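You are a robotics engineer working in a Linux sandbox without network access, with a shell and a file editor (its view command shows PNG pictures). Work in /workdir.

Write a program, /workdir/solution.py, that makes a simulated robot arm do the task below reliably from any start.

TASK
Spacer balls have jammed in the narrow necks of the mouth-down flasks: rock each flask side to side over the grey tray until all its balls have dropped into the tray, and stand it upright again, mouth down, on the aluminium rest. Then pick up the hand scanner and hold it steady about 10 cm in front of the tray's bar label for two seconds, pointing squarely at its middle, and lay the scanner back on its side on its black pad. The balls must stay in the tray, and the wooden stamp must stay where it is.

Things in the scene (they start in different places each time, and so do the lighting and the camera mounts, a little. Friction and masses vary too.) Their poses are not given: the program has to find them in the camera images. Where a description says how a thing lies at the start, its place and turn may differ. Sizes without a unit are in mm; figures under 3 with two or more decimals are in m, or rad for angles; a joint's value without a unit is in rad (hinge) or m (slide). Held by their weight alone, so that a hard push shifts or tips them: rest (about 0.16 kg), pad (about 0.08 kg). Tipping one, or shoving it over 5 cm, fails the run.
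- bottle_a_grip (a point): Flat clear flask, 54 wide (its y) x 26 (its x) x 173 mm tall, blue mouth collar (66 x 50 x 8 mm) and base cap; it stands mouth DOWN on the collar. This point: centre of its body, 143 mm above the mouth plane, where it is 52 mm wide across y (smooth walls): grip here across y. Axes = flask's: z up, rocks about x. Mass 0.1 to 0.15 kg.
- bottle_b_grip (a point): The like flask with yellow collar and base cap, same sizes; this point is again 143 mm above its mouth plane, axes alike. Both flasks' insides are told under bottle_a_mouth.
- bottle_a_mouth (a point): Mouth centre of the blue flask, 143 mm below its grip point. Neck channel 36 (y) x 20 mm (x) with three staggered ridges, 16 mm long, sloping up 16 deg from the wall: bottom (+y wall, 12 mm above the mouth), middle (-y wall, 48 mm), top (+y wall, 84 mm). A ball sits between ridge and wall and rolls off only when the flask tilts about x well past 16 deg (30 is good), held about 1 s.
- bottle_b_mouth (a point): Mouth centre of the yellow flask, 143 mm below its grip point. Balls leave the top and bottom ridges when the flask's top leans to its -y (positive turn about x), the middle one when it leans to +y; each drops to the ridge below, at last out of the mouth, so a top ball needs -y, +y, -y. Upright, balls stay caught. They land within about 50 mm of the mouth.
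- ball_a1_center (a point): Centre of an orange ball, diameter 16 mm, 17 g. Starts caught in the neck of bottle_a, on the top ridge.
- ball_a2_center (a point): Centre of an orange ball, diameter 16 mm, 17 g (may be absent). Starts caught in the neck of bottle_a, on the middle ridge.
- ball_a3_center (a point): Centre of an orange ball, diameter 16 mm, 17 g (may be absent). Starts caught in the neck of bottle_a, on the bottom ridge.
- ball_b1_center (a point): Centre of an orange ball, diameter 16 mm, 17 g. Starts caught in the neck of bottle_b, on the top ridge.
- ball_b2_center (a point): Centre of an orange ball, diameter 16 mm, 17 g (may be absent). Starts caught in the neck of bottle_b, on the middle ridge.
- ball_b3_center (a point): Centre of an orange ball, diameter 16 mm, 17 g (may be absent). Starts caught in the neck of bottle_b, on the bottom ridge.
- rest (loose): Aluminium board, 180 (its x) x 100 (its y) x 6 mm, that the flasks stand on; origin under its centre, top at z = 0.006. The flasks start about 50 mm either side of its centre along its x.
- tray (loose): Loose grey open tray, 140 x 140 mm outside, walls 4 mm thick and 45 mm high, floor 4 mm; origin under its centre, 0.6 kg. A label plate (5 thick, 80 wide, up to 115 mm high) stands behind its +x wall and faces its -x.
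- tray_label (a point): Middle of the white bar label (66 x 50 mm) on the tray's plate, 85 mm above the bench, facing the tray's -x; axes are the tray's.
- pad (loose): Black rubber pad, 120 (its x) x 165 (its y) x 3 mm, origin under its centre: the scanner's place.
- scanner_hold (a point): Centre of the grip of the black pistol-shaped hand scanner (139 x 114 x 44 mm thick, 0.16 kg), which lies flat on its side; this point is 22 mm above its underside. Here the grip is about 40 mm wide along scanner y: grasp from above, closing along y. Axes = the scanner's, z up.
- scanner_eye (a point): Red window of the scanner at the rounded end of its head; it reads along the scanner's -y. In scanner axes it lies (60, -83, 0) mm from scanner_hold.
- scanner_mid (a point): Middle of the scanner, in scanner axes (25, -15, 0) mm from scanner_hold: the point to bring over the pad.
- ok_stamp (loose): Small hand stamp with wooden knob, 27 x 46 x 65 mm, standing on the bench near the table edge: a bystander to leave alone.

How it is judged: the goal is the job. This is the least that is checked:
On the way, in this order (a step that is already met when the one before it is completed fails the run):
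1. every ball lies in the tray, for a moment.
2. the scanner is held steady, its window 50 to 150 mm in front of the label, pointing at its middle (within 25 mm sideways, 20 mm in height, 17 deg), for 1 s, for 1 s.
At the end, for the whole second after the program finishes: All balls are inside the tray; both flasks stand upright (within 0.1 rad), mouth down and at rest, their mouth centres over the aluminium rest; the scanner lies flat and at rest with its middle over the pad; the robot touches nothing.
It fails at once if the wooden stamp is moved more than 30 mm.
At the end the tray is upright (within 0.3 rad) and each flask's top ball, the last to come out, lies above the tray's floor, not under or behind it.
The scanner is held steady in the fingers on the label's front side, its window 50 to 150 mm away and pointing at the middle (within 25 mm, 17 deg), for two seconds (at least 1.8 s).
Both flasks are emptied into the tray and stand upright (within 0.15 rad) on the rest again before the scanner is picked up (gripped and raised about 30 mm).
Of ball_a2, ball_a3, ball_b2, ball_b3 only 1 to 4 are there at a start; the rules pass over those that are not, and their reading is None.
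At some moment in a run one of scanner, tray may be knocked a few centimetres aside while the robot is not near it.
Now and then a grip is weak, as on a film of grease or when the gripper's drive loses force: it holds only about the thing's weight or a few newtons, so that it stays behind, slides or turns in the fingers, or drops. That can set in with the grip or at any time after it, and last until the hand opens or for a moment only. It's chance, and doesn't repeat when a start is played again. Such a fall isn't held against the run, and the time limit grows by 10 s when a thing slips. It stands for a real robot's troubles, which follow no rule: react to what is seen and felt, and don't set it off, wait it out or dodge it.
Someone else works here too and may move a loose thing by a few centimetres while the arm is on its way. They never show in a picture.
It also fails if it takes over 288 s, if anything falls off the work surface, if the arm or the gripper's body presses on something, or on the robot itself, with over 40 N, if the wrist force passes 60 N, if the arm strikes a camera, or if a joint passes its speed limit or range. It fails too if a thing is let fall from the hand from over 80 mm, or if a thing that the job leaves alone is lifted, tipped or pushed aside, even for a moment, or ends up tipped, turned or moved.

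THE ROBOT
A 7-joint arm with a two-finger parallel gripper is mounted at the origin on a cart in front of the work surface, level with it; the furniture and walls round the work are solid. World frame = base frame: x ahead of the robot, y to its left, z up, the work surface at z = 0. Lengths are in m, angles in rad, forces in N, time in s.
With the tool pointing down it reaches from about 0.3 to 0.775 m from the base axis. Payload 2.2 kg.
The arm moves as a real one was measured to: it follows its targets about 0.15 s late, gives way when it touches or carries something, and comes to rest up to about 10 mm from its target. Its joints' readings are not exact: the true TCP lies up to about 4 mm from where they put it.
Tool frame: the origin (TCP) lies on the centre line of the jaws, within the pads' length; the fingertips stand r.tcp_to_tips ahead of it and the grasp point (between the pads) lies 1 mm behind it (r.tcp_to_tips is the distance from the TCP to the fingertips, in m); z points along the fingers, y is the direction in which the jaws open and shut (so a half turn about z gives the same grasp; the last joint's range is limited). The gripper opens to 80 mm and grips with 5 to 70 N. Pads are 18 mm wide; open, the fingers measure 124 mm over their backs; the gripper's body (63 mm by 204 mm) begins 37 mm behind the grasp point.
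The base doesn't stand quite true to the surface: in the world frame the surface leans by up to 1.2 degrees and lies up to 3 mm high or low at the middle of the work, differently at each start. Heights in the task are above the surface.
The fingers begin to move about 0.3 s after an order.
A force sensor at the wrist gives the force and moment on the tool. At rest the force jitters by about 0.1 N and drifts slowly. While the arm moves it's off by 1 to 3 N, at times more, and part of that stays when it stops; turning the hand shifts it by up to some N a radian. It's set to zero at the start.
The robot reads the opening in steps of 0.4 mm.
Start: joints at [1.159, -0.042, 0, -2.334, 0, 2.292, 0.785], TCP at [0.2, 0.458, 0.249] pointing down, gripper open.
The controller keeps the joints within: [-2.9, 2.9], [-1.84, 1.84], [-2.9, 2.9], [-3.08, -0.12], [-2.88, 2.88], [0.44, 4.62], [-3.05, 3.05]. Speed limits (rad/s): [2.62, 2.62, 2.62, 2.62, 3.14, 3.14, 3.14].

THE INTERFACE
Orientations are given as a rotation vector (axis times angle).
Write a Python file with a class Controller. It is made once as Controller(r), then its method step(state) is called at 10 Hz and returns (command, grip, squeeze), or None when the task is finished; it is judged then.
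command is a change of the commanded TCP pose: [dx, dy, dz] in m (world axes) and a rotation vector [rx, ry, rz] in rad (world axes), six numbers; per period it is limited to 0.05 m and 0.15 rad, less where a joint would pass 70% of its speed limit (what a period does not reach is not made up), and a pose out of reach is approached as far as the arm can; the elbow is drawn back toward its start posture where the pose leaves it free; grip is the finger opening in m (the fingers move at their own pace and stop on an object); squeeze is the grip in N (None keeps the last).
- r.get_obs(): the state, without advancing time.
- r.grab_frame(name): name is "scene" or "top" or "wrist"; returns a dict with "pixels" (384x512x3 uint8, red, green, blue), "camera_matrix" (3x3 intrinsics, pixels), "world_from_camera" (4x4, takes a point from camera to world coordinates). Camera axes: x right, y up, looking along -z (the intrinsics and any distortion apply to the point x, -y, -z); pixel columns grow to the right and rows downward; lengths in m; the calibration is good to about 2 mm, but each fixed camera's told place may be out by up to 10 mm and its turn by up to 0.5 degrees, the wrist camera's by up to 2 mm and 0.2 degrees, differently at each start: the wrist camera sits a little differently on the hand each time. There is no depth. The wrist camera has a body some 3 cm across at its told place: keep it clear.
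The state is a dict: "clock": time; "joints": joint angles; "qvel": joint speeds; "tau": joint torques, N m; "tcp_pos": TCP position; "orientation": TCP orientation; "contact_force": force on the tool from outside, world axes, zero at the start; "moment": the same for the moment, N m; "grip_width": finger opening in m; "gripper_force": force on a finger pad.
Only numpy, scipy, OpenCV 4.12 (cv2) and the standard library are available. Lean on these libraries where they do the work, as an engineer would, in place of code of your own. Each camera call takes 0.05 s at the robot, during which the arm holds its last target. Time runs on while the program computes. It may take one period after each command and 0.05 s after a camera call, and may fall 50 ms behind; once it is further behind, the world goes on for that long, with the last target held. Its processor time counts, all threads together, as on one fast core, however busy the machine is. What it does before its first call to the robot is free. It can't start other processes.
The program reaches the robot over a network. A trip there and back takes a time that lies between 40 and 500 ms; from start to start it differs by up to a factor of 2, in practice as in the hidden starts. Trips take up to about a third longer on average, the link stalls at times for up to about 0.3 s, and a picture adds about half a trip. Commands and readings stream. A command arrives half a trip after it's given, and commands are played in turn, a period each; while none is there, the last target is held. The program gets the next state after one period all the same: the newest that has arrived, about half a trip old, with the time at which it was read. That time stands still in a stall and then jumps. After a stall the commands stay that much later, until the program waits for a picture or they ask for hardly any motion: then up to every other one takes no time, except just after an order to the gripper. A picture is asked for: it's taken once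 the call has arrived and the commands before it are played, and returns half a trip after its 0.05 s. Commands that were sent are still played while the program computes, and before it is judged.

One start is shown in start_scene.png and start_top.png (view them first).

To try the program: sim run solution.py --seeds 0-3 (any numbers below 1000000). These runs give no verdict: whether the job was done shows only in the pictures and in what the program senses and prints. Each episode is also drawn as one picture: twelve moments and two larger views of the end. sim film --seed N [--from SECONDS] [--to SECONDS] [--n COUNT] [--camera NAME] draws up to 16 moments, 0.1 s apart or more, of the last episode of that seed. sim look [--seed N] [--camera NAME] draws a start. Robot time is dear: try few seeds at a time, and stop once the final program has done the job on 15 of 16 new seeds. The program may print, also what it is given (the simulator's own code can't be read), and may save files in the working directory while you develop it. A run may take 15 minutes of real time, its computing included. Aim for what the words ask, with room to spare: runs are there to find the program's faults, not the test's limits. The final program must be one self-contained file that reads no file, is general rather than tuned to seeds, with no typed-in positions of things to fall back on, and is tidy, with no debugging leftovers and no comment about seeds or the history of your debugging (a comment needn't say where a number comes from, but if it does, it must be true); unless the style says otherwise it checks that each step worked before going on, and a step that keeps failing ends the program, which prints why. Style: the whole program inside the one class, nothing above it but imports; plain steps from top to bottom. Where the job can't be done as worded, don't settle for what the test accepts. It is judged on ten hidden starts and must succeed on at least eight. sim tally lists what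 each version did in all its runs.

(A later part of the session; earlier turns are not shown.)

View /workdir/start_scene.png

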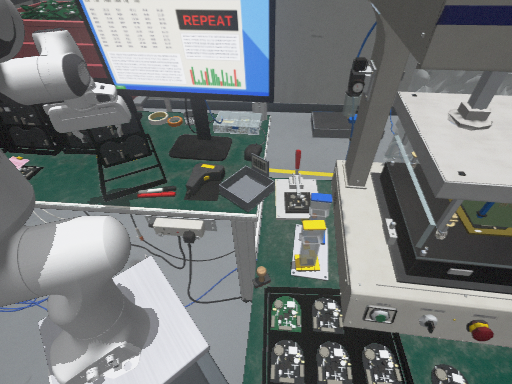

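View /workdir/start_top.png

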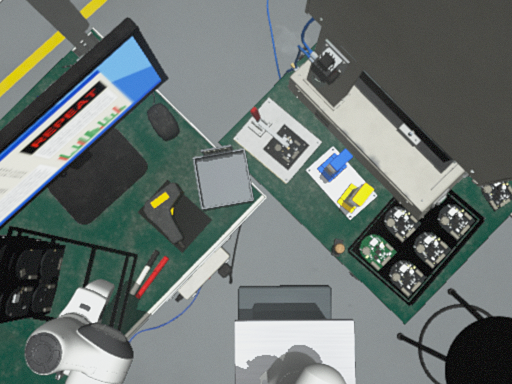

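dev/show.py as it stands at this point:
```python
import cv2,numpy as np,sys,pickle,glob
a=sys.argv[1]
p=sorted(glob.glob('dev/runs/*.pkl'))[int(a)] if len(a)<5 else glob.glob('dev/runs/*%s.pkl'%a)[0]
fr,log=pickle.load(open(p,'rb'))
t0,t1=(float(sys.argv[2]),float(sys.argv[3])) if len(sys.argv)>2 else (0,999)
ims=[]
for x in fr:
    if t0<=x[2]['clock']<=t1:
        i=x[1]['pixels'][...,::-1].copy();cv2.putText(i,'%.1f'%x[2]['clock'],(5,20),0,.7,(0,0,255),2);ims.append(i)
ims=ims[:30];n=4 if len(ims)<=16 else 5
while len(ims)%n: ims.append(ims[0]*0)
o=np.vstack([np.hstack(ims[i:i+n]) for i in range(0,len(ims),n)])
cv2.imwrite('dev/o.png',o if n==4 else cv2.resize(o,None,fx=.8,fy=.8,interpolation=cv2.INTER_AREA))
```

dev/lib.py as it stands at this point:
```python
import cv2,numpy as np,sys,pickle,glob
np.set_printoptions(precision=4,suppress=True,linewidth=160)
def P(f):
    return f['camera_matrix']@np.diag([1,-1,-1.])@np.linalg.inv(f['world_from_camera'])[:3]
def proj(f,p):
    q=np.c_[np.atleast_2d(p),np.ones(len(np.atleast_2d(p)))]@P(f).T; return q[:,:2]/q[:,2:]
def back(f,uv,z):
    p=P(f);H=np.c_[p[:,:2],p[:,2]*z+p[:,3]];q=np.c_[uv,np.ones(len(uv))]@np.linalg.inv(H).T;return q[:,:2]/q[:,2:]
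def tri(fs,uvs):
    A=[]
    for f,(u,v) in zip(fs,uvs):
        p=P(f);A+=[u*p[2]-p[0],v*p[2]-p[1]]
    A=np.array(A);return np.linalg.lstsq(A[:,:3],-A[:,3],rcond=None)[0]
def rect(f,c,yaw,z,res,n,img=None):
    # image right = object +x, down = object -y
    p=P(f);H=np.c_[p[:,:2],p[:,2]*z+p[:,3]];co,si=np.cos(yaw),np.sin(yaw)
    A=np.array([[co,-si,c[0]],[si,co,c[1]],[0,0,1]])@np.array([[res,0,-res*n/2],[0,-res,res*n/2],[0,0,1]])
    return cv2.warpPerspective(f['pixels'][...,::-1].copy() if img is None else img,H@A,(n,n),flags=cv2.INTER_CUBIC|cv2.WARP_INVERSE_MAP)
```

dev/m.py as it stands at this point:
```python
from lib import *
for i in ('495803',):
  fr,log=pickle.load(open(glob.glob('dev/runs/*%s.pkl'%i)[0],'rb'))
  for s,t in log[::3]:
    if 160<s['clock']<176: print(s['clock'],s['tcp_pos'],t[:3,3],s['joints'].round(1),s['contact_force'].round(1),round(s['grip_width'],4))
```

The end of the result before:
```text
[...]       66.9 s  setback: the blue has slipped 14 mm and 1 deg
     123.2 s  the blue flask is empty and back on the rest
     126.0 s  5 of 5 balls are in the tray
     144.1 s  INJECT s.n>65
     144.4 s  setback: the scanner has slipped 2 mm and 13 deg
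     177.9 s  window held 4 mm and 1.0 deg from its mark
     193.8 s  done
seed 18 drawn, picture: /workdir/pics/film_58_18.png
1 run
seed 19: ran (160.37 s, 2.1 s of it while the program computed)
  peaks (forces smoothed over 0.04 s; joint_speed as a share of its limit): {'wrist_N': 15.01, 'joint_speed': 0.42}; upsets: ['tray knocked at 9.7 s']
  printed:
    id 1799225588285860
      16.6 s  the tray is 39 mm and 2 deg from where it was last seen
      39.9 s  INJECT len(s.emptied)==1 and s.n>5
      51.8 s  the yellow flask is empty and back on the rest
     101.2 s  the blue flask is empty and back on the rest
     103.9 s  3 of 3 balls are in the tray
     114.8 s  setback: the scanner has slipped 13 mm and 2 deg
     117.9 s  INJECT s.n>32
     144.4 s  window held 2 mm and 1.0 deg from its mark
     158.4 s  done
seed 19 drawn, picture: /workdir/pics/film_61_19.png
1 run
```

```bash
cd /workdir; awk '$1>103 && $1<130' dev/runs/*285860.txt; echo; awk '$1>126 && $1<150' dev/runs/*870228.txt; python3 dev/show.py 285860 103 128; cp dev/o.png dev/o2.png;python3 dev/show.py 870228 126 150;cat > dev/m.py <<'E'
from lib import *
for i in ('285860',):
  fr,log=pickle.load(open(glob.glob('dev/runs/*%s.pkl'%i)[0],'rb'))
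  for s,t in log:
    if 112.4<s['clock']<115: print(s['clock'],s['tcp_pos'],s['contact_force'].round(1),round(s['grip_width'],4),round(s['gripper_force'],1))
E
python3 dev/m.py
```

View /workdir/dev/o2.png

View /workdir/dev/o.png

```text
 103.9 see tray w [505.5 185.7   1.5] [ 0.  -0.2  9.3] 0.86 0.67
 103.9 3 of 3 balls are in the tray
 103.9 see rest t [ 532.5 -145.2   -5.7] [-0.   0.  48.3] 0.86 0.91
 103.9 see blue t [ 497.8 -175.4  143.7] [-0.1 -0.2 44.9] 1.67 0.90
 103.9 see yellow t [ 570.  -103.9  143.1] [-0.1 -0.2 44.3] 1.67 0.83
 103.9 see scanner t [417.8 349.   25. ] [-0.  -0.  42.9] 0.91 1.00
 106.8 see scanner w [418.7 346.3  26.4] [-0.  -0.  44.9] 1.10 1.00
 106.8 see pad w [431.3 328.3   2.2] [ 0.1 -0.1 37. ] 0.43 0.66
 108.8 see scanner w [418.7 346.4  27.2] [ 0.  -0.  44.9] 0.97 1.00
 108.8 err [ -1.3   3.9   0.3  -0.9   1.2 -13.8]
 111.0 err [ 0.8  2.1 -2.2  7.3  7.7 -9. ]
 114.8 hold scanner [21.3  2.   0.6] [-0.1 -1.  -2.2] 1.00 0.99 w 0.0393 f 39.7
 114.8 setback: the scanner has slipped 13 mm and 2 deg
 117.1 hold scanner [21.1  1.8  0.6] [-0.1 -0.7 -2.1] 1.00 0.98 w 0.0389 f 69.4
 117.9 INJECT s.n>32
 119.1 err [-0.1  1.5 -1.5  2.9  2.7  1.7]
 120.2 err [-0.1  1.5 -1.5  2.9  2.7  1.7]
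 121.2 hold scanner [ 1.1 -0.   0. ] [-0.1 -6.4 -3.2] 0.27 0.58 w 0.0522 f 65.6
 122.5 touch 0.0137 3.8
 123.2 hold scanner [1.1 0.1 0. ] [-0.2 -6.3 -3.4] 0.28 0.58 w 0.0522 f 66.2
 123.2 touch standing 0.0138 0.110
 127.3 see scanner w [378.1 303.8  26. ] [-0.  -0.  43.3] 1.03 1.00
 127.3 see pad w [429.9 327.2   2.2] [ 0.1 -0.1 36.9] 0.40 0.63
 129.4 see scanner w [378.  303.6  26. ] [ 0.  -0.  43.4] 0.98 1.00
 129.4 err [-2.3 -3.8  4.2  2.1 -1.4 23.8]

 126.1 INJECT s.n>70
 127.9 setback: the scanner has left the fingers
 131.4 see scanner w [529.3  93.4  41.3] [-25.    2.2 124.8] 1.12 0.74
 131.4 see pad w [419.6 230.3   4.1] [ 0.  0. 38.] 0.09 0.00
 133.3 see scanner w [532.3  92.8  41.4] [-38.9   6.5 123.2] 1.16 0.76
 133.3 err [  1.5  -0.2  -2.6   9.4 -34.5 -25.5]
 135.6 err [ 2.4  0.8 -1.8  7.9  3.4 -4.1]
 138.1 setback: the fingers closed to 54 mm on the scanner
 141.7 see scanner w [525.6  91.3  43. ] [-23.4   3.3 122.5] 1.13 0.74
 141.7 see pad w [453.6 256.3   4.1] [ 0.  0. 34.] 0.09 0.00
 143.7 see scanner w [530.7  92.4  40.5] [-39.5   6.1 122.4] 1.14 0.75
 143.7 err [-1.8 -0.5  2.8  2.5 -1.3 24.4]
 146.0 err [ 1.9  0.3 -3.   1.9  1.9  2. ]
 148.3 setback: the fingers closed to 54 mm on the scanner
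112.6167 [0.4116 0.3395 0.0288] [ 0.4 -0.2 -0.2] 0.0801 0.0
112.7167 [0.4116 0.3395 0.0288] [ 0.2 -0.3 -0.3] 0.0801 0.0
112.8417 [0.4116 0.3395 0.0288] [ 0.4 -0.3 -0.1] 0.0801 0.0
112.925 [0.4116 0.3395 0.0288] [ 0.2 -0.6 -0. ] 0.0801 0.0
113.0333 [0.4116 0.3395 0.0288] [ 0.1 -0.5 -0. ] 0.0801 0.0
113.1417 [0.4115 0.3396 0.0288] [ 0.1 -0.3  0. ] 0.0771 0.0
113.2167 [0.4115 0.3396 0.0288] [ 0.  -0.1  0.1] 0.0707 0.0
113.3167 [0.4115 0.3397 0.0288] [ 0.2 -0.1 -0.2] 0.0609 0.0
113.4167 [0.4115 0.3396 0.0288] [ 0.2  0.1 -0.1] 0.051 0.0
113.5417 [0.4116 0.3395 0.0287] [ 0.3 -0.6  0.4] 0.042 39.7
113.5667 [0.4116 0.3395 0.0287] [-0.2 -0.4  0.3] 0.042 39.7
113.5667 [0.4116 0.3395 0.0287] [-0.2 -0.4  0.3] 0.042 39.7
113.775 [0.4116 0.3396 0.0288] [ 0.1 -0.3  0.6] 0.042 39.7
113.9417 [0.4115 0.3397 0.0285] [ 1.   0.5 -1.4] 0.0397 39.7
114.0417 [0.4116 0.3398 0.0285] [-1.3 -1.6  2.5] 0.0393 39.8
114.1167 [0.4116 0.3398 0.0285] [-1.3 -1.5  2.8] 0.0393 39.8
114.2 [0.4116 0.3398 0.0285] [-1.5 -1.7  3. ] 0.0393 39.8
114.3083 [0.4117 0.3399 0.0285] [-0.6 -1.2  0.4] 0.0393 39.8
114.3917 [0.4121 0.3404 0.0289] [ 0.6  0.  -2.1] 0.0393 39.7
114.5083 [0.4136 0.3418 0.0301] [ 0.6 -0.3 -1.6] 0.0393 39.7
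114.6417 [0.4155 0.3433 0.0329] [ 0.3 -0.2 -1.6] 0.0393 39.7
114.725 [0.4168 0.3443 0.0357] [ 1.1 -0.3 -1.8] 0.0393 39.7
114.8417 [0.4183 0.3456 0.0395] [ 0.2 -0.1 -1.4] 0.0393 39.7
```

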